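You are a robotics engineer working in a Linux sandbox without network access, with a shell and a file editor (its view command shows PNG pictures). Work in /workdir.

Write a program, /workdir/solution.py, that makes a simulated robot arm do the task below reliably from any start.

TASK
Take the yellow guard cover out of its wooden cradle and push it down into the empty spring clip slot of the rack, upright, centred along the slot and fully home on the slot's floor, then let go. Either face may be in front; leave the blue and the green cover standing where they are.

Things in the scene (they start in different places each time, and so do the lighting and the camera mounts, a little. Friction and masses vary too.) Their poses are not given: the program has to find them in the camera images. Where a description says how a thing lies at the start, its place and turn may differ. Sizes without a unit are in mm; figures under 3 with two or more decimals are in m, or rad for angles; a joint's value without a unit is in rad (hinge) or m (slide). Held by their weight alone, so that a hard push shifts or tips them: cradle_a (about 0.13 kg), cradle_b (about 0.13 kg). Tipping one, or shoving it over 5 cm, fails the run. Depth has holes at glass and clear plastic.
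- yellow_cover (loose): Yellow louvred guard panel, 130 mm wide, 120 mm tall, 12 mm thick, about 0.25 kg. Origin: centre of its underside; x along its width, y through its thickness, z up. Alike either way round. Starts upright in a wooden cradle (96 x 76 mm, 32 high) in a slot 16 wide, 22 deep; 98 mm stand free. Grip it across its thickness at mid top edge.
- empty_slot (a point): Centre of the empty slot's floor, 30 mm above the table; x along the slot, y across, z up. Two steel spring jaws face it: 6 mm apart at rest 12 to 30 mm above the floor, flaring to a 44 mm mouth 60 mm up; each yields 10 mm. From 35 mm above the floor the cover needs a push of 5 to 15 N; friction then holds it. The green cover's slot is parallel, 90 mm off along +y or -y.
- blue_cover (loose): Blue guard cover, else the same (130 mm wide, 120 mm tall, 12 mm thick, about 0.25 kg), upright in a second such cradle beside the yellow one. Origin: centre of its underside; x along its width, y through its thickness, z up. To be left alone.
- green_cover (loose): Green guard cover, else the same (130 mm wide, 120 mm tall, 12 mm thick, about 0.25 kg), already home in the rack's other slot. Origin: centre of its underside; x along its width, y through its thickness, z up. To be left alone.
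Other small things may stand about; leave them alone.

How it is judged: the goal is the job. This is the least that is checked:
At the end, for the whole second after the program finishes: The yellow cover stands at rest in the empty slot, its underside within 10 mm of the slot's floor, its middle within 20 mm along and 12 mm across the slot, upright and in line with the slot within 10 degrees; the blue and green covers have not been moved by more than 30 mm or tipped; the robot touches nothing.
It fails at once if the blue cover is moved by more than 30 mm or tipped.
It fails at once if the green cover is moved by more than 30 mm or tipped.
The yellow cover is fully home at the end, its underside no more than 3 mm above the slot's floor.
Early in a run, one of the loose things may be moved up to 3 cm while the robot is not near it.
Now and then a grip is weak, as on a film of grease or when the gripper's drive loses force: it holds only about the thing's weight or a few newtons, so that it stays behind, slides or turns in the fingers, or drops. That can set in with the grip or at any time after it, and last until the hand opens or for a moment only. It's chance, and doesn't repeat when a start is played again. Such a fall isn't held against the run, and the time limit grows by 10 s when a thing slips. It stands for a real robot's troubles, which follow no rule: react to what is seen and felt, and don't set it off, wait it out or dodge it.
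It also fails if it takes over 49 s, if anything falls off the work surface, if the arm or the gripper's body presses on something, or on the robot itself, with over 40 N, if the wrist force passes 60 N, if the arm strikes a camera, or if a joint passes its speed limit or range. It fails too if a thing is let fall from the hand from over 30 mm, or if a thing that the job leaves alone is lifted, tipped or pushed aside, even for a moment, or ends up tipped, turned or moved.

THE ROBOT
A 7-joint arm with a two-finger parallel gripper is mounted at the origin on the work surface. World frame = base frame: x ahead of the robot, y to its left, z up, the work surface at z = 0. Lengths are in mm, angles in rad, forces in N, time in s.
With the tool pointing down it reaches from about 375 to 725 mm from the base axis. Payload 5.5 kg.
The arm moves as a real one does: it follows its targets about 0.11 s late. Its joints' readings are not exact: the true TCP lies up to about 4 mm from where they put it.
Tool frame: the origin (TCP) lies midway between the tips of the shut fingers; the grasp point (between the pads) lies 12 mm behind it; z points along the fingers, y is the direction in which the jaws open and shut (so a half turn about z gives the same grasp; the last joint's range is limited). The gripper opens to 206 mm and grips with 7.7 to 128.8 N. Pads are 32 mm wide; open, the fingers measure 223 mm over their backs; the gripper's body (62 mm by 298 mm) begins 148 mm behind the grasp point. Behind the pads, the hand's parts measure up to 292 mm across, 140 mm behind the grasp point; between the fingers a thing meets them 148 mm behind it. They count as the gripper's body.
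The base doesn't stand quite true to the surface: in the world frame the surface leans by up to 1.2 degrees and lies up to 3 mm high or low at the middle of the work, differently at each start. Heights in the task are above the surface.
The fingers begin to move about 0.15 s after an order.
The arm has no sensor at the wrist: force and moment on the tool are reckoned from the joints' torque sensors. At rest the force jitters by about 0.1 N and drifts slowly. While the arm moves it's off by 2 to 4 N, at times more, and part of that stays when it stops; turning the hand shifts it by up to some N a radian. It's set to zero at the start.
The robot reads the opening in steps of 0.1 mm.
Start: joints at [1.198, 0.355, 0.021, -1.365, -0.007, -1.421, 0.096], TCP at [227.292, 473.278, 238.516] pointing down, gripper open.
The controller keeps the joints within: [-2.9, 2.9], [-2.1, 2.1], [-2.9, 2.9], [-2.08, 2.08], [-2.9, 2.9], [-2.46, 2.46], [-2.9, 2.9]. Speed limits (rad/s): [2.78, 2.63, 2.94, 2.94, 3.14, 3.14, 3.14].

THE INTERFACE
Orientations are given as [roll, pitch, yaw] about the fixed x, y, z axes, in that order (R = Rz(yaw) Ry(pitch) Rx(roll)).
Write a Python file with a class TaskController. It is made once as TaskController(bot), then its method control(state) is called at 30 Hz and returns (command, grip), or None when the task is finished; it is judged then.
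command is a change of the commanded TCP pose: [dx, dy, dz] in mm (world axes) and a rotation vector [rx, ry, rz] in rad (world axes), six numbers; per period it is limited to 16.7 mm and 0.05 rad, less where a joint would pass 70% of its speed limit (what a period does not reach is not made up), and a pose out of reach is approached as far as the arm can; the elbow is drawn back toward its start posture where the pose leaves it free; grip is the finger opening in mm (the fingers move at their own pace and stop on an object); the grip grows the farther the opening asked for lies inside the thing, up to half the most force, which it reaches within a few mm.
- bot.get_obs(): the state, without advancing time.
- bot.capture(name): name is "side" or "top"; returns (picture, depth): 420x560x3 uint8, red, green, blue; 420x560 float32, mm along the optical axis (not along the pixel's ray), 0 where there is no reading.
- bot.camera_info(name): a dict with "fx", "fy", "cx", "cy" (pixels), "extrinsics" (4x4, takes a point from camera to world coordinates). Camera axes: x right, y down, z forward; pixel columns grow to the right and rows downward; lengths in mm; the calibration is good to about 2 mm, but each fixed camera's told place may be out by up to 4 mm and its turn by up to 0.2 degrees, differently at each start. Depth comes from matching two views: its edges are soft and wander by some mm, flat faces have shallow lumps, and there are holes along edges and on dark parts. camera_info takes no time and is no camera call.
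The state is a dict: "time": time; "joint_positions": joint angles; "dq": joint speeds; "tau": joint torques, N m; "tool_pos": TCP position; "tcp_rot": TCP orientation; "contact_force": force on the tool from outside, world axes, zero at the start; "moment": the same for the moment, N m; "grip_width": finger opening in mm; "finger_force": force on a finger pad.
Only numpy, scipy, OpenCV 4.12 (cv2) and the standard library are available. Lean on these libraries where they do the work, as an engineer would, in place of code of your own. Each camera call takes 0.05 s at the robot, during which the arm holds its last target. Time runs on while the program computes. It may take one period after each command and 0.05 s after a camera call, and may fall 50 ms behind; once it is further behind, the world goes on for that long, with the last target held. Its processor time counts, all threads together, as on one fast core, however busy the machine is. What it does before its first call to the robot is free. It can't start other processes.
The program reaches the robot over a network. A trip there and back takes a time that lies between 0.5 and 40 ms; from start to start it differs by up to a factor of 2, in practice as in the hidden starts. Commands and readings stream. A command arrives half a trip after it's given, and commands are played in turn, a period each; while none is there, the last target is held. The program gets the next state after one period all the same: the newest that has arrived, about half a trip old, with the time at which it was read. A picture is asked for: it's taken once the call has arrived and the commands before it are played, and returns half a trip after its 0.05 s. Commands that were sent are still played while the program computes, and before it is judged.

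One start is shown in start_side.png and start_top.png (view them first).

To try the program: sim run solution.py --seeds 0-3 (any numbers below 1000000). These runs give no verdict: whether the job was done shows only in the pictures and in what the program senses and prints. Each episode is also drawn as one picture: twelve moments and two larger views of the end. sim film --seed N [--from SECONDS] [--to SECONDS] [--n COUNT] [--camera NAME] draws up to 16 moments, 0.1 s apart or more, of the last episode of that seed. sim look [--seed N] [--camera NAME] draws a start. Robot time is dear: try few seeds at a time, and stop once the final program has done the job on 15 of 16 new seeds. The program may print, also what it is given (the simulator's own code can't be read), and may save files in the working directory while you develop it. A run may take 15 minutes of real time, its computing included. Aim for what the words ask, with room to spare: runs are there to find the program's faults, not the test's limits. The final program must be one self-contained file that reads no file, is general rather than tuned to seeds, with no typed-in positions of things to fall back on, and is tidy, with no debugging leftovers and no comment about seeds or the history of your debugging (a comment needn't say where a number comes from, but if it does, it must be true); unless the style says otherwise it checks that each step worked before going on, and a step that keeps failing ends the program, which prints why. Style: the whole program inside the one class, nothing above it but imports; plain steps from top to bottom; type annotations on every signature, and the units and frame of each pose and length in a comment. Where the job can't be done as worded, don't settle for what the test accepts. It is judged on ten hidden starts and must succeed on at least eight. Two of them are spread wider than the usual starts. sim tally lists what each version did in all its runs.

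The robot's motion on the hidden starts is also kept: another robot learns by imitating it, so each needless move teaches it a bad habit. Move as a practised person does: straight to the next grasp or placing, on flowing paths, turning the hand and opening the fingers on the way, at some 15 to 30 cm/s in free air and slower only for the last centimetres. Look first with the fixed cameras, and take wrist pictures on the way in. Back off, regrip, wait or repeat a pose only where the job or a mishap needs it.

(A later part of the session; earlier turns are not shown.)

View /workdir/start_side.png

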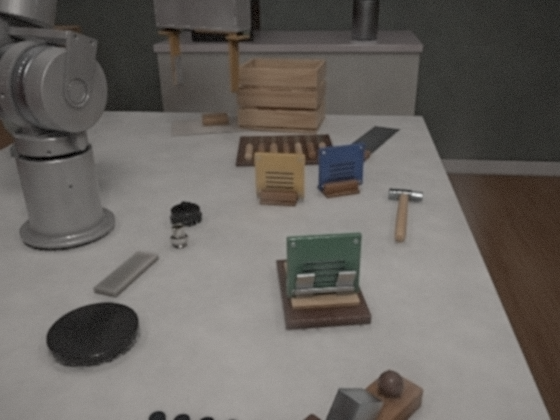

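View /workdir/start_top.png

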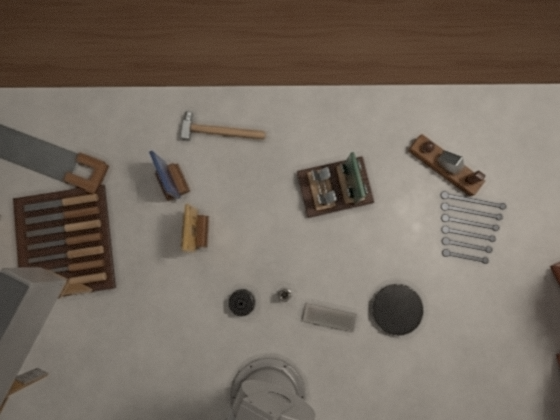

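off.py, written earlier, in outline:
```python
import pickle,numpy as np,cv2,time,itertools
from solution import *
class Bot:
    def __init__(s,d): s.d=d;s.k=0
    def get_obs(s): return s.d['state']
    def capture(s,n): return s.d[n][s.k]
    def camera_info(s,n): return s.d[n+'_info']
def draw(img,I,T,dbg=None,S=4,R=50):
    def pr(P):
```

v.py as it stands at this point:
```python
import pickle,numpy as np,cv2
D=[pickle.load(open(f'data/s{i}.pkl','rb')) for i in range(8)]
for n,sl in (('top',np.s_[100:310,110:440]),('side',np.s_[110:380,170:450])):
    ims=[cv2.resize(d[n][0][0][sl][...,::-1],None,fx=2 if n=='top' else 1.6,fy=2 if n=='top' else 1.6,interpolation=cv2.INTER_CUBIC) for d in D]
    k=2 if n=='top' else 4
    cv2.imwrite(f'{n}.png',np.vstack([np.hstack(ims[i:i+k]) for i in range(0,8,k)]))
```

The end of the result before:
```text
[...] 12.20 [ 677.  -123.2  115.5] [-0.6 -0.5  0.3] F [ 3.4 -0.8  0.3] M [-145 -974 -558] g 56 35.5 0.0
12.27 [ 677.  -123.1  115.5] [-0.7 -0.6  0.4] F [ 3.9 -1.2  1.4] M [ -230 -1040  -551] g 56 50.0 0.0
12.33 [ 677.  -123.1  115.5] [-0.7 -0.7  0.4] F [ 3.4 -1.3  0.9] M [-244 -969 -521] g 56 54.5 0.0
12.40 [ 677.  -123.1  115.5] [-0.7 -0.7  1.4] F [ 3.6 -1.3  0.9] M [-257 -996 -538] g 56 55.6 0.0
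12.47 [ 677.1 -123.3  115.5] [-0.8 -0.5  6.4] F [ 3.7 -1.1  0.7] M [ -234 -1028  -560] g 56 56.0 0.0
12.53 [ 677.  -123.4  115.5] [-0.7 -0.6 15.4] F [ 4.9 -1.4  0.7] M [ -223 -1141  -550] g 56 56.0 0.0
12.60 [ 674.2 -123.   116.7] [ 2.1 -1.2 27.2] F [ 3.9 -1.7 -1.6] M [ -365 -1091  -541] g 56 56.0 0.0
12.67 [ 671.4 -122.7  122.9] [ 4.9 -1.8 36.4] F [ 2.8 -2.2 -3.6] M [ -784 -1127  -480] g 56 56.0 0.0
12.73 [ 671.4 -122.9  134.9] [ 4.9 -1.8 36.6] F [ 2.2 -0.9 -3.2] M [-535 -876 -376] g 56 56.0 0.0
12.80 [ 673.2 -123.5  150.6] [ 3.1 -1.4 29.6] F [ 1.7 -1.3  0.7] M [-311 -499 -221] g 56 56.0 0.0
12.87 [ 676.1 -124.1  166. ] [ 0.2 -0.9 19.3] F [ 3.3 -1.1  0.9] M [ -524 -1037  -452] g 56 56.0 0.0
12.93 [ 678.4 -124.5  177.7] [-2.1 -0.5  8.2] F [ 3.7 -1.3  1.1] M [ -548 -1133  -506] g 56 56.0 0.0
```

```bash
cd /workdir; cat > rv.py <<'E'
import sys
from off import *
class RB:
    def __init__(s,C,I): s.C=C;s.I=I;s.k=0
    def get_obs(s): return s.C[s.k][2]
    def capture(s,n): return s.C[s.k][1]
    def camera_info(s,n): return s.I[n]
if __name__=='__main__':
  ims=[]
  for r in sys.argv[1:]:
    L,C,I=pickle.load(open(f'data/r{r}.pkl','rb'));b=RB(C,I);c=TaskController(b)
    for k,(n,(img,dep),st) in enumerate(C):
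        b.k=k;v=c.look(n);c.up=c.tables['side'][0]
        if n=='top' and st['time']<1: continue
        T=c.find_cover(v,c.YELLOW)
        print(r,n,round(st['time'],2),None if T is None else show(T),'tcp',st['tool_pos'])
        if T is not None: ims.append(draw(img,I[n],T,getattr(c,'dbg',None)))
  while len(ims)%4: ims.append(ims[0]*0)
  cv2.imwrite('a.png',np.vstack([np.hstack(ims[i:i+4]) for i in range(0,len(ims),4)]))
E
python3 rv.py 37560 38027
```

View /workdir/a.png

```text
37560 side 0.07 [494.3 129.9  95.3] [ -2.3  -1.8 -26.7] tcp [227.1 472.9 238.1]
37560 side 2.7 [494.3 130.3  95.9] [  0.7   0.4 -26.1] tcp [494.6 123.  159.5]
37560 side 6.38 [ 534.9 -171.   198.6] [  1.1   1.5 -14.8] tcp [ 534.4 -167.   196.5]
38027 side 0.06 [579.8 245.8 103.2] [  6.1   0.9 -13.2] tcp [227.1 472.9 238.1]
38027 side 2.53 [582.  240.4 102.3] [ -8.1   3.2 -11.6] tcp [579.8 240.  164.7]
38027 side 8.07 [ 667.9 -134.6  201. ] [-0.5  0.1 -6.3] tcp [ 671.6 -130.7  200.3]
38027 side 11.9 [ 706.6 -131.6  133. ] [ 4.3 10.4 -5.4] tcp [ 676.9 -123.7  115.8]
38027 side 13.0 [ 675.1 -127.4  116.7] [ 2.8  2.  -5.3] tcp [ 679.3 -124.7  184.4]
38027 top 13.07 [546.4 579.6  59. ] [-84.7  36.1  15.6] tcp [ 678.8 -124.6  186.2]
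```

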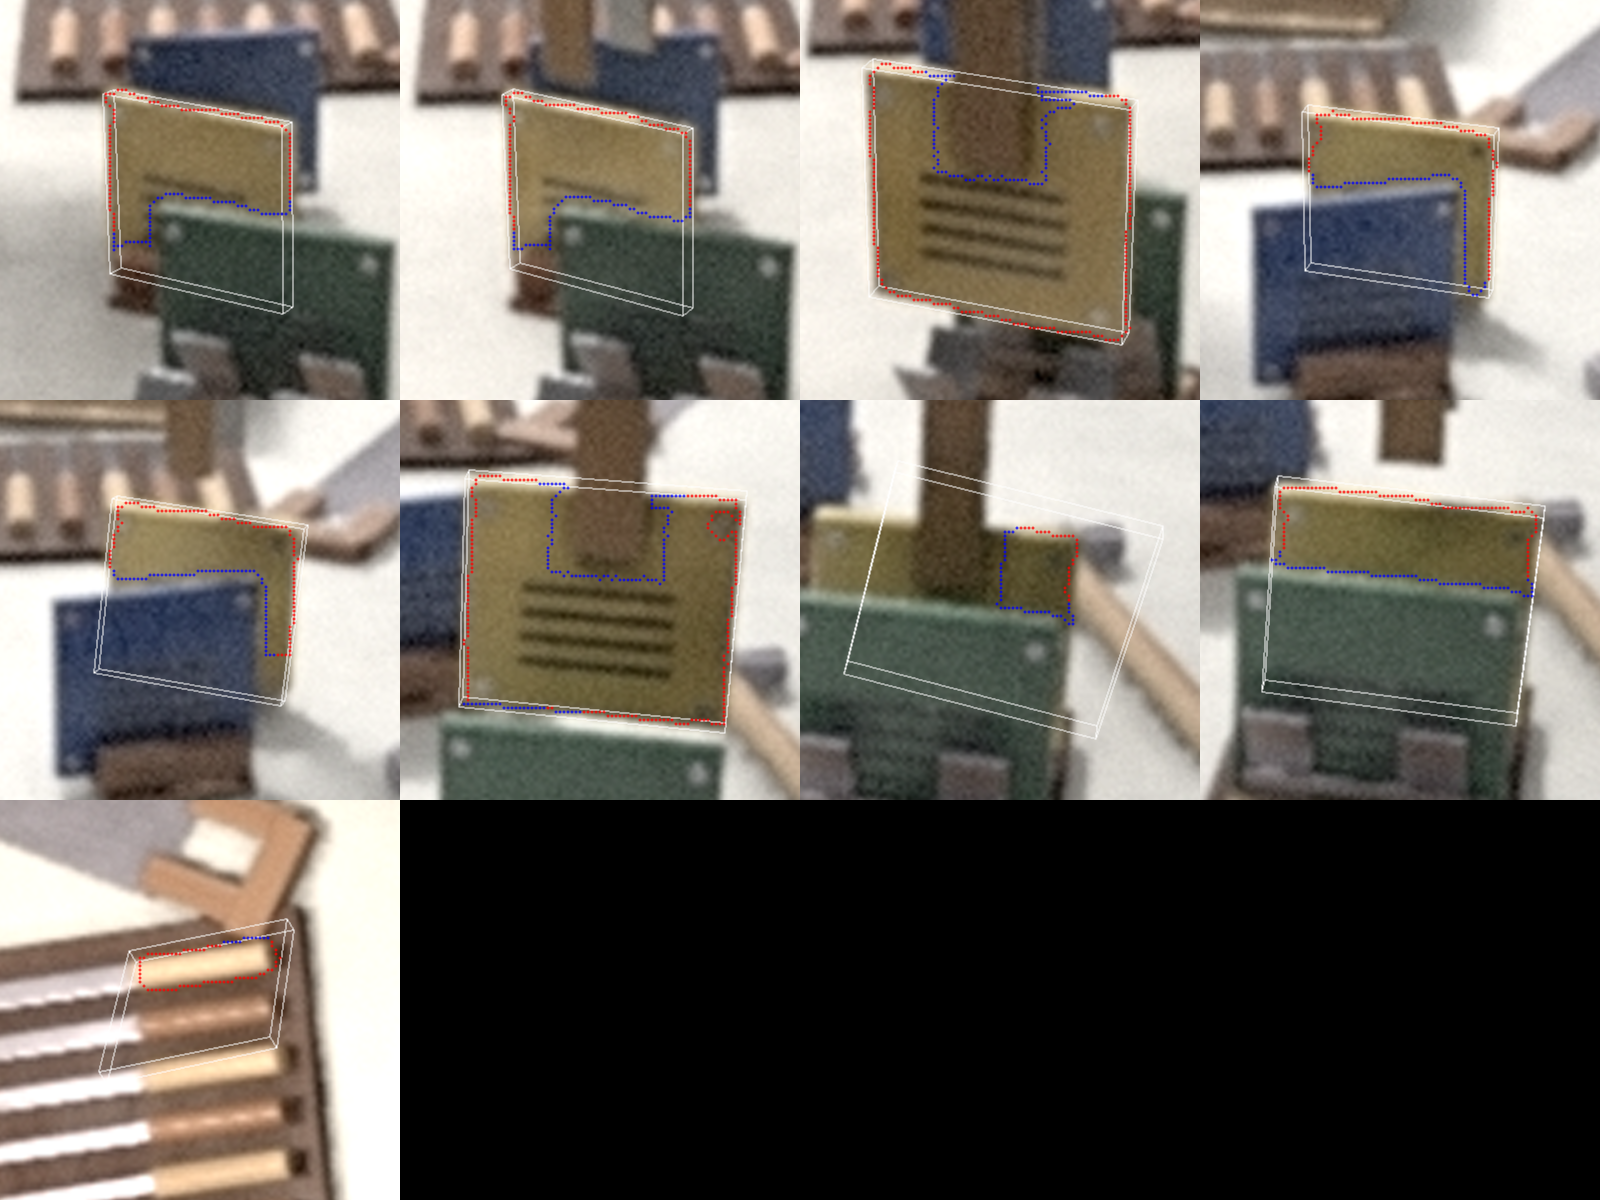

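```bash
cd /workdir; cat > solution.py <<'E'
from collections.abc import Callable, Generator
from typing import Any

import cv2
import numpy as np
from scipy.optimize import least_squares
from scipy.spatial.transform import Rotation


class TaskController:
    """Take the yellow cover from its cradle and push it home in the rack's empty slot.

    A pose is a 4x4 matrix with lengths in mm, in the world frame unless a comment says otherwise.
    A cover's frame has its origin at the grip point, GRIP_DEPTH below the middle of its top edge,
    with x along its width, y through its thickness and z towards the top edge.
    The steps are generators that yield one arm command per period.
    """

    class StepFailed(Exception):
        """A step did not work and the job cannot go on."""

    WIDTH, HEIGHT, THICKNESS = 130.0, 120.0, 12.0  # mm, of a cover
    CRADLE_FLOOR, SLOT_FLOOR = 10.0, 30.0  # mm above the table
    SLOT_PITCH = 90.0  # mm between the rack's slots
    GRIP_DEPTH = 36.0  # mm from the top edge down to the fingertips
    HANG = HEIGHT - GRIP_DEPTH  # mm from the fingertips down to the underside
    HOVER = 80.0  # mm from the slot's floor to the underside, where the cover is lined up
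    OPEN, AJAR, SHUT = 56.0, 24.0, 0.0  # mm of finger opening
    PERIOD = 1 / 30  # s
    FAST, SLOW, PRESS, TOUCH = 280.0, 110.0, 35.0, 5.0  # mm/s
    ACCELERATION = 750.0  # mm/s^2
    TOP_GRIP = np.diag([1.0, -1.0, -1.0, 1.0])  # TCP pose in the cover's frame

    def __init__(self, bot: Any) -> None:
        cv2.setNumThreads(1)
        self.bot = bot
        self.state = bot.get_obs()
        self.target = self.tcp()  # commanded TCP pose
        self.grip = self.state["grip_width"]  # commanded opening, mm
        self.pace = 0.0  # commanded speed, mm/s
        self.up = np.array([0.0, 0.0, 1.0])  # the table's normal, world axes
        self.tables = {}  # per camera: the table's normal, a point on it (world, mm) and its colour
        self.colours = {"yellow": (25.0, 70.0, 0.17),  # hue from, hue to (degrees), least saturation
                        "green": (100.0, 185.0, 0.035)}
        self.steps = self.run()

    def control(self, state: dict[str, Any]) -> tuple[np.ndarray, float] | None:
        self.state = state
        try:
            return next(self.steps), self.grip
        except StopIteration:
            print("Done: the yellow cover is home.")
        except self.StepFailed as reason:
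            print(f"Stopped: {reason}.")
        return None

    # The job

    def run(self) -> Generator[np.ndarray, None, None]:
        """Look, pick, carry, push home, withdraw; start over from where the cover is if it is lost."""
        sides, top = [self.look("side"), self.look("side")], self.look("top")
        self.up = self.unit(self.tables["side"][0] + self.tables["top"][0])
        slot = self.find_slot(sides, top)  # the cover's pose when it is home
        self.learn_yellow(sides[-1])
        cover = self.find_cover(sides[-1], "yellow")
        if cover is None:
            raise self.StepFailed("the yellow cover is not to be seen")
        obstacles = self.find_obstacles(top, self.upright(cover))  # world, mm

        for _ in range(4):
            hold = yield from self.pick(cover)  # TCP pose in the cover's frame
            if hold is not None:
                hold = yield from self.carry(hold, slot, obstacles)
            if hold is not None and (yield from self.seat(hold, slot)):
                self.grip = self.OPEN
                yield from self.move([self.raised(self.target, self.GRIP_DEPTH + 35)])
                return
            cover = yield from self.find_again()
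        raise self.StepFailed("the cover was lost or would not go home four times over")

    def pick(self, cover: np.ndarray) -> Generator[np.ndarray, None, np.ndarray | None]:
        """Grip the cover at mid top edge. Returns the TCP's pose in its frame, or None if not held."""
        self.grip = self.OPEN
        grasp = self.settled(cover) @ self.TOP_GRIP
        above = grasp @ self.shift(z=-self.GRIP_DEPTH - 25)
        far = np.linalg.norm((above - self.target)[:2, 3]) > 60  # mm
        yield from self.move([self.raised(above, 50), above] if far else [above])

        # The cover may have been moved since the last look.
        seen = self.find_cover(self.look("side"), "yellow")
        cover = self.settled(cover if seen is None else seen)
        grasp = cover @ self.TOP_GRIP
        yield from self.move([grasp @ self.shift(z=-self.GRIP_DEPTH - 17), grasp], self.SLOW, rounding=15)

        if not (yield from self.close()):
            print("The fingers did not get a firm hold.")
            return None
        return self.shift(z=self.relative(cover, self.tcp())[2, 3]) @ self.TOP_GRIP

    def carry(self, hold: np.ndarray, slot: np.ndarray,
              obstacles: np.ndarray) -> Generator[np.ndarray, None, np.ndarray | None]:
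        """Bring the cover over the slot. Returns the TCP's pose in its frame as seen there, or None if lost."""
        cover = self.target @ np.linalg.inv(hold)
        hover = self.raised(slot, self.HOVER)
        cruise = self.highest_between(cover, slot, obstacles) + self.HEIGHT  # grip point, mm above the table
        path = [self.at_height(cover, cruise), self.at_height(slot, cruise), hover]
        yield from self.move([pose @ hold for pose in path], unless=self.hand_empty)
        yield from self.wait(0.3, until=lambda: self.hand_empty() or self.lag() < 4)
        seen = self.find_cover(self.look("side"), "yellow")
        if self.hand_empty():
            print("The cover slipped out of the fingers.")
            return None
        return hold if seen is None else self.seen_hold(seen, hold)

    def seat(self, hold: np.ndarray, slot: np.ndarray) -> Generator[np.ndarray, None, bool]:
        """Push the cover home and let go; True once the floor was felt and the cover is seen in place."""
        for _ in range(3):
            felt_floor = yield from self.push(slot @ hold)
            if self.hand_empty():
                print("The cover slipped out of the fingers over the slot.")
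                return False

            # Fingers that are only ajar keep a cover upright that the jaws do not hold yet.
            self.grip = self.AJAR
            yield self.command(self.raised(self.target, (self.tcp() - self.target)[:3, 3] @ self.up))
            cover = self.find_cover(self.look("side"), "yellow")
            if not (yield from self.wait(1.0, until=lambda: self.state["grip_width"] > self.AJAR - 5)):
                raise self.StepFailed("the fingers do not open")
            if cover is None:
                return felt_floor
            along, across, proud = self.relative(slot, cover)[:3, 3]  # mm from home, slot axes
            if abs(along) > 12 or abs(across) > 15:
                print("The cover is off the middle of the slot.")
                return False
            if felt_floor and proud < 7:
                return True

            print(f"The push ended with the cover {proud:.0f} mm from home: gripping again.")
            yield from self.move([self.raised(self.target, (cover - self.target)[:3, 3] @ self.up)], self.SLOW)
            yield from self.close()
            hold = self.seen_hold(cover, hold)
        raise self.StepFailed("three pushes did not bring the cover to the slot's floor")

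    def push(self, home: np.ndarray) -> Generator[np.ndarray, None, bool]:
        """Press down through the jaws to about the TCP pose home; True if the floor was felt."""
        free = self.thrust()  # N

        def trouble() -> bool:
            return self.hand_empty() or self.thrust() - free > 35

        for height, speed, next_speed in ((48, self.SLOW, self.PRESS), (4, self.PRESS, self.TOUCH)):  # mm over home
            if (self.target - home)[:3, 3] @ self.up > height:
                if not (yield from self.move([self.raised(home, height)], speed, next_speed, unless=trouble)):
                    return False

        # The floor is stiff, so it is met at a creep, and known by the force rising over the jaws' friction.
        sliding = min(self.thrust(), free + 15)  # N
        while (self.target - home)[:3, 3] @ self.up > -8 and not self.hand_empty():
            if self.thrust() > sliding + 13:
                return True
            yield self.command(self.raised(self.target, -self.TOUCH * self.PERIOD))
        return False

    def close(self) -> Generator[np.ndarray, None, bool]:
        """Shut the fingers; True if they press on something as thick as the cover."""
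        self.grip = self.SHUT
        firm = yield from self.wait(0.9, until=lambda: self.hand_empty() or (
            self.state["finger_force"] > 30 and self.state["grip_width"] < self.THICKNESS + 2))
        return firm and not self.hand_empty()

    def find_again(self) -> Generator[np.ndarray, None, np.ndarray]:
        """Open the hand after a mishap; the cover's pose once it has come to rest."""
        self.grip = self.OPEN
        last = None
        for _ in range(10):
            yield from self.wait(0.15)
            cover = self.find_cover(self.look("side"), "yellow")
            if cover is not None and last is not None and np.linalg.norm((cover - last)[:3, 3]) < 5:
                if cover[:3, 2] @ self.up < 0.6:
                    self.look("top")
                    raise self.StepFailed("the cover has fallen flat")
                return cover
            last = cover
        raise self.StepFailed("the yellow cover is no longer to be seen")

    # Seeing

    def look(self, camera: str) -> dict[str, Any]:
        """Take a picture: each pixel's colour (the table counts as white), point and height."""
        picture, depth = self.bot.capture(camera)
        self.state = self.bot.get_obs()
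        info = self.bot.camera_info(camera)
        to_world = np.asarray(info["extrinsics"], np.float32)
        rows, columns = np.indices(depth.shape, np.float32)
        rays = cv2.merge([(columns - float(info["cx"])) / float(info["fx"]),
                          (rows - float(info["cy"])) / float(info["fy"]), np.ones_like(rows)])
        rays = cv2.transform(rays, to_world[:3, :3])  # world axes, mm per mm of depth
        eye = to_world[:3, 3]  # world, mm
        points = eye + rays * depth[..., None]  # world, mm
        radius = np.hypot(points[..., 0], points[..., 1])  # mm from the base axis
        in_reach = (depth > 0) & (radius > 250) & (radius < 850) & (points[..., 2] > -30)
        if camera not in self.tables:
            low = (in_reach & (points[..., 2] < 25))[::3, ::3]
            normal, centre = self.fit_plane(points[::3, ::3][low], eye)
            self.tables[camera] = normal, centre, np.median(picture[::3, ::3][low], axis=0)
        normal, centre, white = self.tables[camera]
        colour = cv2.GaussianBlur(picture / white.astype(np.float32), (3, 3), 0.7)
        return {"eye": eye, "rays": rays, "points": points, "valid": depth > 0, "in_reach": in_reach,
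                "height": self.ahead_of(points, normal, centre), "hand": self.on_hand(points),
                "hsv": cv2.split(cv2.cvtColor(colour, cv2.COLOR_RGB2HSV))}

    def on_hand(self, points: np.ndarray) -> np.ndarray:
        """Which of a picture's points (world, mm) lie on or just beside the fingers or the gripper's body."""
        x, y, z = cv2.split(cv2.transform(points, np.linalg.inv(self.tcp())[:3]))  # tool frame, mm
        fingers = (np.abs(x) < 26) & (np.abs(np.abs(y) - self.state["grip_width"] / 2 - 15) < 35) & (z < 6)
        return fingers | ((np.abs(x) < 50) & (np.abs(y) < 170) & (z < -110))

    def coloured(self, view: dict[str, Any], colour: str) -> np.ndarray:
        """Mask of the pixels of a colour, the hand left out."""
        hue, saturation, _ = view["hsv"]
        lowest, highest, palest = self.colours[colour]
        return (hue > lowest) & (hue < highest) & (saturation > palest) & ~view["hand"]

    def learn_yellow(self, view: dict[str, Any]) -> None:
        """Narrow the yellow down to the standing cover's shade in this light, which tells it from wood."""
        patch = self.largest_patch(self.coloured(view, "yellow") & view["in_reach"]
                                   & (view["height"] > 60) & (view["height"] < 140))
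        if patch.sum() < 60:
            raise self.StepFailed("no yellow cover stands within reach")
        hue, saturation, _ = (float(np.median(channel[patch])) for channel in view["hsv"])
        self.colours["yellow"] = hue - 6, hue + 22, 0.4 * saturation

    def find_cover(self, view: dict[str, Any], colour: str) -> np.ndarray | None:
        """Pose of the cover of a colour, or None: its plane comes from depth, its outline from colour."""
        points, eye = view["points"], view["eye"]
        coloured = self.coloured(view, colour)
        inner = cv2.erode((coloured & view["in_reach"]).astype(np.uint8), np.ones((5, 5))) > 0
        for lowest in (60, 6):  # mm above the table: standing, else fallen
            core = self.largest_patch(inner & (view["height"] > lowest))
            if core.sum() > 40:
                break
        else:
            return None

        # A finger can split the face in two: take in whatever lies close by in the same plane.
        normal, centre = self.fit_plane(points[core], eye)
        offsets = points[inner] - centre  # world axes, mm
        core[inner] = (np.abs(offsets @ normal) < 20) & (np.linalg.norm(offsets, axis=1) < self.HEIGHT)
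        normal, centre = self.fit_plane(points[core], eye)

        chroma = view["hsv"][1] * view["hsv"][2]
        face = coloured & (chroma > 0.45 * np.median(chroma[core])) & self.grown(core, 8)
        contours, _ = cv2.findContours(face.astype(np.uint8), cv2.RETR_EXTERNAL, cv2.CHAIN_APPROX_NONE)
        longest = max(map(len, contours))
        columns, rows = np.vstack([contour[:, 0] for contour in contours if len(contour) > longest / 4]).T
        in_front = view["hand"] | (view["valid"] & (self.ahead_of(points, normal, centre) > 8))
        hidden = self.grown(in_front & ~face, 4)[rows, columns]

        # Cast the outline onto the cover's mid-plane; the plane's second axis points uphill.
        sight = centre - normal * self.THICKNESS / 2 - eye  # world axes, mm
        level = self.unit(np.cross(self.up, normal))
        plane = np.column_stack([level, np.cross(normal, level)])
        rays = view["rays"][rows, columns]
        outline = (rays * (sight @ normal / (rays @ normal))[:, None] - sight) @ plane  # mm in the plane
        rim = sight @ plane / abs(sight @ normal) * self.THICKNESS / 2  # mm that the thickness adds to it
        middle, axes = self.fit_rectangle(outline, hidden, rim)
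        x, z = (plane @ axes).T
        x = x * np.copysign(1, x[0])
        origin = eye + sight + plane @ middle + z * (self.HEIGHT / 2 - self.GRIP_DEPTH)  # world, mm
        return self.pose(np.column_stack([x, np.cross(z, x), z]), origin)

    def fit_rectangle(self, outline: np.ndarray, hidden: np.ndarray,
                      rim: np.ndarray) -> tuple[np.ndarray, np.ndarray]:
        """Middle (mm) and axes of the cover in its plane. Where the outline is hidden it need only lie inside."""
        half = np.array([self.WIDTH, self.HEIGHT]) / 2  # mm

        def axes(angle: float) -> np.ndarray:
            return np.array([[np.cos(angle), -np.sin(angle)], [np.sin(angle), np.cos(angle)]])

        def misfit(guess: np.ndarray) -> np.ndarray:
            turn, blur = axes(guess[2]), guess[3]
            outside = (np.abs((outline - guess[:2]) @ turn) - half - np.abs(rim @ turn)).max(axis=1) - blur
            return np.where(hidden, np.maximum(outside, 0), outside)  # mm

        slant = np.radians((cv2.minAreaRect(outline.astype(np.float32))[2] + 45) % 90 - 45)
        fits = []
        for angle in (0.0, slant):
            local = outline @ axes(angle)
            middle = axes(angle) @ [(local[:, 0].min() + local[:, 0].max()) / 2, local[:, 1].max() - half[1] - 3]
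            fits.append(least_squares(misfit, [*middle, angle, 0.0], loss="arctan", f_scale=3.0,
                                      x_scale=[1, 1, 0.02, 1], max_nfev=15))
        best = min(fits, key=lambda fit: fit.cost).x
        return best[:2], axes(best[2])

    def find_slot(self, sides: list[dict[str, Any]], top: dict[str, Any]) -> np.ndarray:
        """The yellow cover's pose when home: beside the green one, centred on the empty jaws."""
        greens = [green for view in sides if (green := self.find_cover(view, "green")) is not None]
        if not greens:
            raise self.StepFailed("the green cover, which marks the rack, is not to be seen")
        green = self.at_height(self.upright(np.mean(greens, axis=0)), self.SLOT_FLOOR + self.HANG)

        def along(view: dict[str, Any], across: float, low: float, high: float) -> np.ndarray:
            """x of the points near y = across (green cover's frame) between two heights over the table, all mm."""
            chosen = view["in_reach"] & (view["height"] > low) & (view["height"] < high)
            x, y, _ = ((view["points"][chosen] - green[:3, 3]) @ green[:3, :3]).T
            return x[(np.abs(x) < 85) & (np.abs(y - across) < 35) & (np.abs(y) > 14)]

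        # Empty jaws reach 90 mm above the table, with nothing over them.
        scores = {across: len(along(top, across, 55, 100)) - 2 * len(along(top, across, 105, 160))
                  for across in (-self.SLOT_PITCH, self.SLOT_PITCH)}
        across = max(scores, key=scores.get)
        if scores[across] < 60:
            raise self.StepFailed("no empty slot is to be seen beside the green cover")

        # Both slots' jaws are in line, so those of the green cover serve where it hides the empty ones.
        jaws = [along(top, across, 55, 100)]
        jaws += [np.r_[along(view, 0, 65, 95), along(view, -self.SLOT_PITCH, 65, 95)] for view in sides]
        middle = np.mean([np.percentile(x, [10, 90]) for x in jaws if len(x) >= 60])  # mm along the green cover
        return green @ self.shift(x=middle, y=across)

    def find_obstacles(self, top: dict[str, Any], cover: np.ndarray) -> np.ndarray:
        """Points (world, mm) of what stands tall on the table, except the cover itself."""
        points = top["points"][top["in_reach"] & ~top["hand"] & (top["height"] > 90) & (top["height"] < 220)]
        local = np.abs((points - cover[:3, 3]) @ cover[:3, :3])  # cover's frame, mm
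        return points[(local[:, 0] > self.WIDTH / 2 + 25) | (local[:, 1] > 30)]

    def highest_between(self, start: np.ndarray, end: np.ndarray, obstacles: np.ndarray) -> float:
        """Height (mm above the table) of the tallest thing near the cover's way, the jaws at least."""
        ends = [(pose @ self.shift(x=side * self.WIDTH / 2))[:2, 3] for pose in (start, end) for side in (-1, 1)]
        swept = cv2.convexHull(np.float32(ends))  # world x and y, mm
        return max([100.0] + [self.height_of(point) for point in obstacles
                              if cv2.pointPolygonTest(swept, point[:2].tolist(), True) > -55])

    def settled(self, cover: np.ndarray) -> np.ndarray:
        """A measured cover pose, set upright and on the cradle's floor where it agrees with standing so."""
        if cover[:3, 2] @ self.up < np.cos(np.radians(16)):
            return cover
        cover = self.upright(cover)
        cradled = self.at_height(cover, self.CRADLE_FLOOR + self.HANG)
        return cradled if abs(cradled[2, 3] - cover[2, 3]) < 8 else cover

    def seen_hold(self, cover: np.ndarray, expected: np.ndarray) -> np.ndarray:
        """TCP pose in the frame of the cover seen in the hand; it takes up the camera's and the arm's offsets."""
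        hold = self.relative(cover, self.tcp())
        if np.linalg.norm(hold[:3, 3]) > self.WIDTH / 2:
            return expected
        # The pads let the cover turn about its y only. Small turns and slides are within the picture's noise.
        turn = np.arctan2(-hold[2, 0], hold[0, 0])  # rad
        rotation = Rotation.from_euler("y", turn if abs(turn) > 0.05 else 0.0).as_matrix()
        if abs(hold[2, 3] - expected[2, 3]) < 3:
            hold[2, 3] = expected[2, 3]
        return self.pose(rotation, hold[:3, 3]) @ self.TOP_GRIP

    @staticmethod
    def fit_plane(points: np.ndarray, eye: np.ndarray) -> tuple[np.ndarray, np.ndarray]:
        """Unit normal (towards the eye) and centre (world, mm) of the plane that most points lie in."""
        inliers = points = points.astype(float)
        for _ in range(6):
            centre = inliers.mean(axis=0)
            normal = np.linalg.eigh(np.cov(inliers.T))[1][:, 0]
            distance = np.abs((points - centre) @ normal)  # mm
            inliers = points[distance <= 2.5 * np.median(distance)]
        return normal * np.sign(normal @ (eye - centre)), centre

    @staticmethod
    def ahead_of(points: np.ndarray, normal: np.ndarray, centre: np.ndarray) -> np.ndarray:
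        """Signed distance (mm) of a picture's points from a plane, all in the world frame."""
        return cv2.transform(points, np.r_[normal, -normal @ centre][None])

    @staticmethod
    def largest_patch(mask: np.ndarray) -> np.ndarray:
        _, labels = cv2.connectedComponents(mask.astype(np.uint8), connectivity=4)
        return mask & (labels == np.argmax(np.bincount(labels[mask], minlength=1)))

    @staticmethod
    def grown(mask: np.ndarray, pixels: int) -> np.ndarray:
        return cv2.dilate(mask.astype(np.uint8), np.ones((2 * pixels + 1, 2 * pixels + 1))) > 0

    # Moving and feeling

    def move(self, waypoints: list[np.ndarray], speed: float = FAST, end_speed: float = 0.0, rounding: float = 80.0,
             unless: Callable[[], bool] | None = None) -> Generator[np.ndarray, None, bool]:
        """Flow through TCP poses at speed (mm/s), rounding corners from `rounding` mm off.

        Brakes and returns False as soon as unless() holds.
        """
        start = self.target
        lever = 230.0  # mm of path that a radian of turning counts for
        knots = np.array([[*pose[:3, 3], *lever * self.turn_between(start, pose)] for pose in [start, *waypoints]])
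        pieces = [knots[:1]]
        t = np.linspace(0, 1, 25)[:, None]
        for i in range(1, len(knots) - 1):
            legs = pieces[-1][-1] - knots[i], (knots[i + 1] - knots[i]) * (1 if i == len(knots) - 2 else 0.5)
            back, ahead = (leg * min(0.95, rounding / max(np.linalg.norm(leg), 1e-6)) for leg in legs)
            pieces.append(knots[i] + (1 - t) ** 2 * back + t ** 2 * ahead)
        path = np.vstack([*pieces, knots[-1:]])
        arc = np.r_[0, np.cumsum(np.linalg.norm(np.diff(path, axis=0), axis=1))]  # mm along the path

        done, end, unhindered = 0.0, arc[-1], True
        while done < end:
            if unhindered and unless is not None and unless():
                end, unhindered = min(end, done + self.pace ** 2 / (2 * self.ACCELERATION)), False
            braking = np.sqrt(end_speed ** 2 + 1.6 * self.ACCELERATION * (end - done))  # mm/s
            self.pace = min(speed, self.pace + self.ACCELERATION * self.PERIOD, braking)
            done += self.pace * self.PERIOD
            point = np.array([np.interp(done, arc, column) for column in path.T])
            rotation = Rotation.from_rotvec(point[3:] / lever).as_matrix() @ start[:3, :3]
            yield self.command(self.pose(rotation, point[:3]))
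        self.pace = end_speed if unhindered else 0.0
        return unhindered

    def wait(self, seconds: float, until: Callable[[], bool] | None = None) -> Generator[np.ndarray, None, bool]:
        """Hold the target for at most that long; True as soon as until() holds."""
        for _ in range(round(seconds / self.PERIOD)):
            if until is not None and until():
                return True
            yield np.zeros(6)
        return False

    def command(self, goal: np.ndarray) -> np.ndarray:
        """The change (world axes, mm and rad) that makes goal the commanded TCP pose."""
        change = np.r_[(goal - self.target)[:3, 3], self.turn_between(self.target, goal)]
        self.target = goal
        return change

    def tcp(self) -> np.ndarray:
        """The TCP's pose as the joints read it."""
        return self.pose(Rotation.from_euler("xyz", self.state["tcp_rot"]).as_matrix(), self.state["tool_pos"])

    def lag(self) -> float:
        """Distance (mm) of the TCP from its target."""
        return float(np.linalg.norm(self.target[:3, 3] - self.state["tool_pos"]))

    def thrust(self) -> float:
        """Upward force on the tool, N."""
        return float(self.up @ self.state["contact_force"])

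    def hand_empty(self) -> bool:
        return self.state["grip_width"] < self.THICKNESS - 3

    # Geometry

    def height_of(self, point: np.ndarray) -> float:
        """Height (mm) of a point (world, mm) above the table."""
        return float((point - self.tables["side"][1]) @ self.tables["side"][0])

    def raised(self, pose: np.ndarray, distance: float) -> np.ndarray:
        """The pose moved up the table's normal by distance (mm)."""
        return self.pose(pose[:3, :3], pose[:3, 3] + distance * self.up)

    def at_height(self, pose: np.ndarray, height: float) -> np.ndarray:
        """The pose moved up or down to height (mm) above the table."""
        return self.raised(pose, height - self.height_of(pose[:3, 3]))

    def upright(self, cover: np.ndarray) -> np.ndarray:
        """The cover's pose turned about its grip point to stand square on the table."""
        x = self.unit(np.cross(cover[:3, 1], self.up))
        return self.pose(np.column_stack([x, np.cross(self.up, x), self.up]), cover[:3, 3])

    def shift(self, x: float = 0.0, y: float = 0.0, z: float = 0.0) -> np.ndarray:
        """A translation (mm) along the axes of the pose that it is multiplied onto."""
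        return self.pose(np.eye(3), np.array([x, y, z]))

    @staticmethod
    def relative(frame: np.ndarray, pose: np.ndarray) -> np.ndarray:
        """A world pose expressed in a frame."""
        return np.linalg.inv(frame) @ pose

    @staticmethod
    def turn_between(start: np.ndarray, end: np.ndarray) -> np.ndarray:
        """Rotation vector (world axes, rad) from one pose to another."""
        return Rotation.from_matrix(end[:3, :3] @ start[:3, :3].T).as_rotvec()

    @staticmethod
    def pose(rotation: np.ndarray, position: np.ndarray) -> np.ndarray:
        pose = np.eye(4)
        pose[:3, :3], pose[:3, 3] = rotation, position
        return pose

    @staticmethod
    def unit(vector: np.ndarray) -> np.ndarray:
        return vector / np.linalg.norm(vector)
E
cat > dbg.txt <<'E'
    def seen_hold(self,cover,expected):
        h=self.relative(cover,self.tcp()); print('hold',h[:3,3].round(1),'exp z %.1f'%expected[2,3],'roll %.1f'%np.degrees(np.arctan2(-h[2,0],h[0,0])),'yaw %.1f'%np.degrees(h[1,0]))
        return super().seen_hold(cover,expected)
    def push(self,home):
        n=len(self.log);f=self.state['contact_force']
        r=yield from super().push(home)
        F=np.array([s['contact_force']-f for s,_,_ in self.log[n:]]+[f*0])
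        print('t %.1f push'%self.state['time'],r,'end %.1f'%((self.tcp()-home)[:3,3]@self.up),'maxF',np.abs(F).max(0).round(1),'slide',F[-8:][0].round(1))
        return r
    def find_slot(self,*a):
        self.slot=super().find_slot(*a); return self.slot
    def find_cover(self,v,c):
        T=super().find_cover(v,c)
        if c=='yellow' and self.grip==self.AJAR: print('final',None if T is None else self.relative(self.slot,T)[:3,3].round(1))
        return T
E
python3 rv.py 37560 38027; python3 - <<'E'
from off import *
for i in range(8):
    b=Bot(pickle.load(open(f'data/s{i}.pkl','rb')));c=TaskController(b)
    S=[]
    for b.k in range(4): S.append(c.look('side'))
    t=c.look('top');c.up=c.tables['side'][0];c.learn_yellow(S[0]);g=c.upright(c.find_cover(S[0],'green'))
    print(i,[show(c.relative(g,c.find_slot(s,t))) for s in (S[:2],S[2:])],[show(c.find_cover(s,'yellow')) for s in S[:2]])
E
```

```text
0 ['[  4.6 -90.3  -2.3] [-0.   0.   0.2]', '[  5.  -90.4  -2.3] [-0.   0.   0.5]'] ['[494.2 130.8  96. ] [  0.3  -0.2 -24.5]', '[494.4 129.5  95.5] [ -2.6  -0.9 -25.8]']
1 ['[ -2.5 -90.   -2.9] [0.  0.  0.2]', '[ -2.6 -90.4  -2.9] [ 0.   0.  -0.1]'] ['[593.8 326.9  87.8] [ 3.5  3.1 -3.8]', '[594.5 327.5  87.5] [-0.2  3.5 -2.5]']
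2 ['[ -1.6 -89.8  -1.1] [ 0.  0. -0.]', '[ -1.1 -89.8  -1.1] [ 0.  0. -0.]'] ['[595.6 194.8  97. ] [ 0.7 -0.1  0.5]', '[595.7 193.6  97.1] [1.3 0.3 1.9]']
3 ['[ -2.9 -89.5  -2.3] [-0.  0.  0.]', '[ -2.6 -89.9  -2.3] [-0.   0.   0.4]'] ['[634.9 331.3  91.3] [-1.9 -0.2 -3.4]', '[635.2 331.9  90.7] [-0.8  0.6 -2. ]']
4 ['[ -1.1 -90.   -0.9] [ 0.  0. -0.]', '[ -1.2 -90.4  -0.9] [ 0.   0.  -0.6]'] ['[655.1  30.4  94.1] [-0.5  0.1 -0.4]', '[654.9  29.7  94.6] [ 0.6 -0.1 -1.1]']
5 ['[-3.  90.2 -1.7] [-0.   0.  -0.1]', '[-1.9 90.1 -1.7] [ 0.   0.  -0.1]'] ['[580.4 242.4 104.7] [  5.3   1.3 -13.4]', '[580.3 241.7 104.4] [  3.6   1.1 -12.1]']
6 ['[-0.9 89.6 -3.2] [ 0.   0.  -0.2]', '[ 0.1 89.7 -3.2] [ 0.   0.  -0.5]'] ['[589.4  34.9  95.6] [1.1 0.4 9.1]', '[589.3  35.7  94.8] [-0.1  0.4  9. ]']
7 ['[  1.4 -90.1  -1.2] [-0.   0.   0.3]', '[  1.7 -90.5  -1.2] [-0.   0.   1.4]'] ['[659.6 121.8 101.9] [ 3.7 -0.6  3.9]', '[659.6 122.4 101.6] [ 3.8 -0.9  2.3]']
Traceback (most recent call last):
  File "/workdir/rv.py", line 15, in <module>
    T=c.find_cover(v,c.YELLOW)
                     ^^^^^^^^
AttributeError: 'TaskController' object has no attribute 'YELLOW'
```

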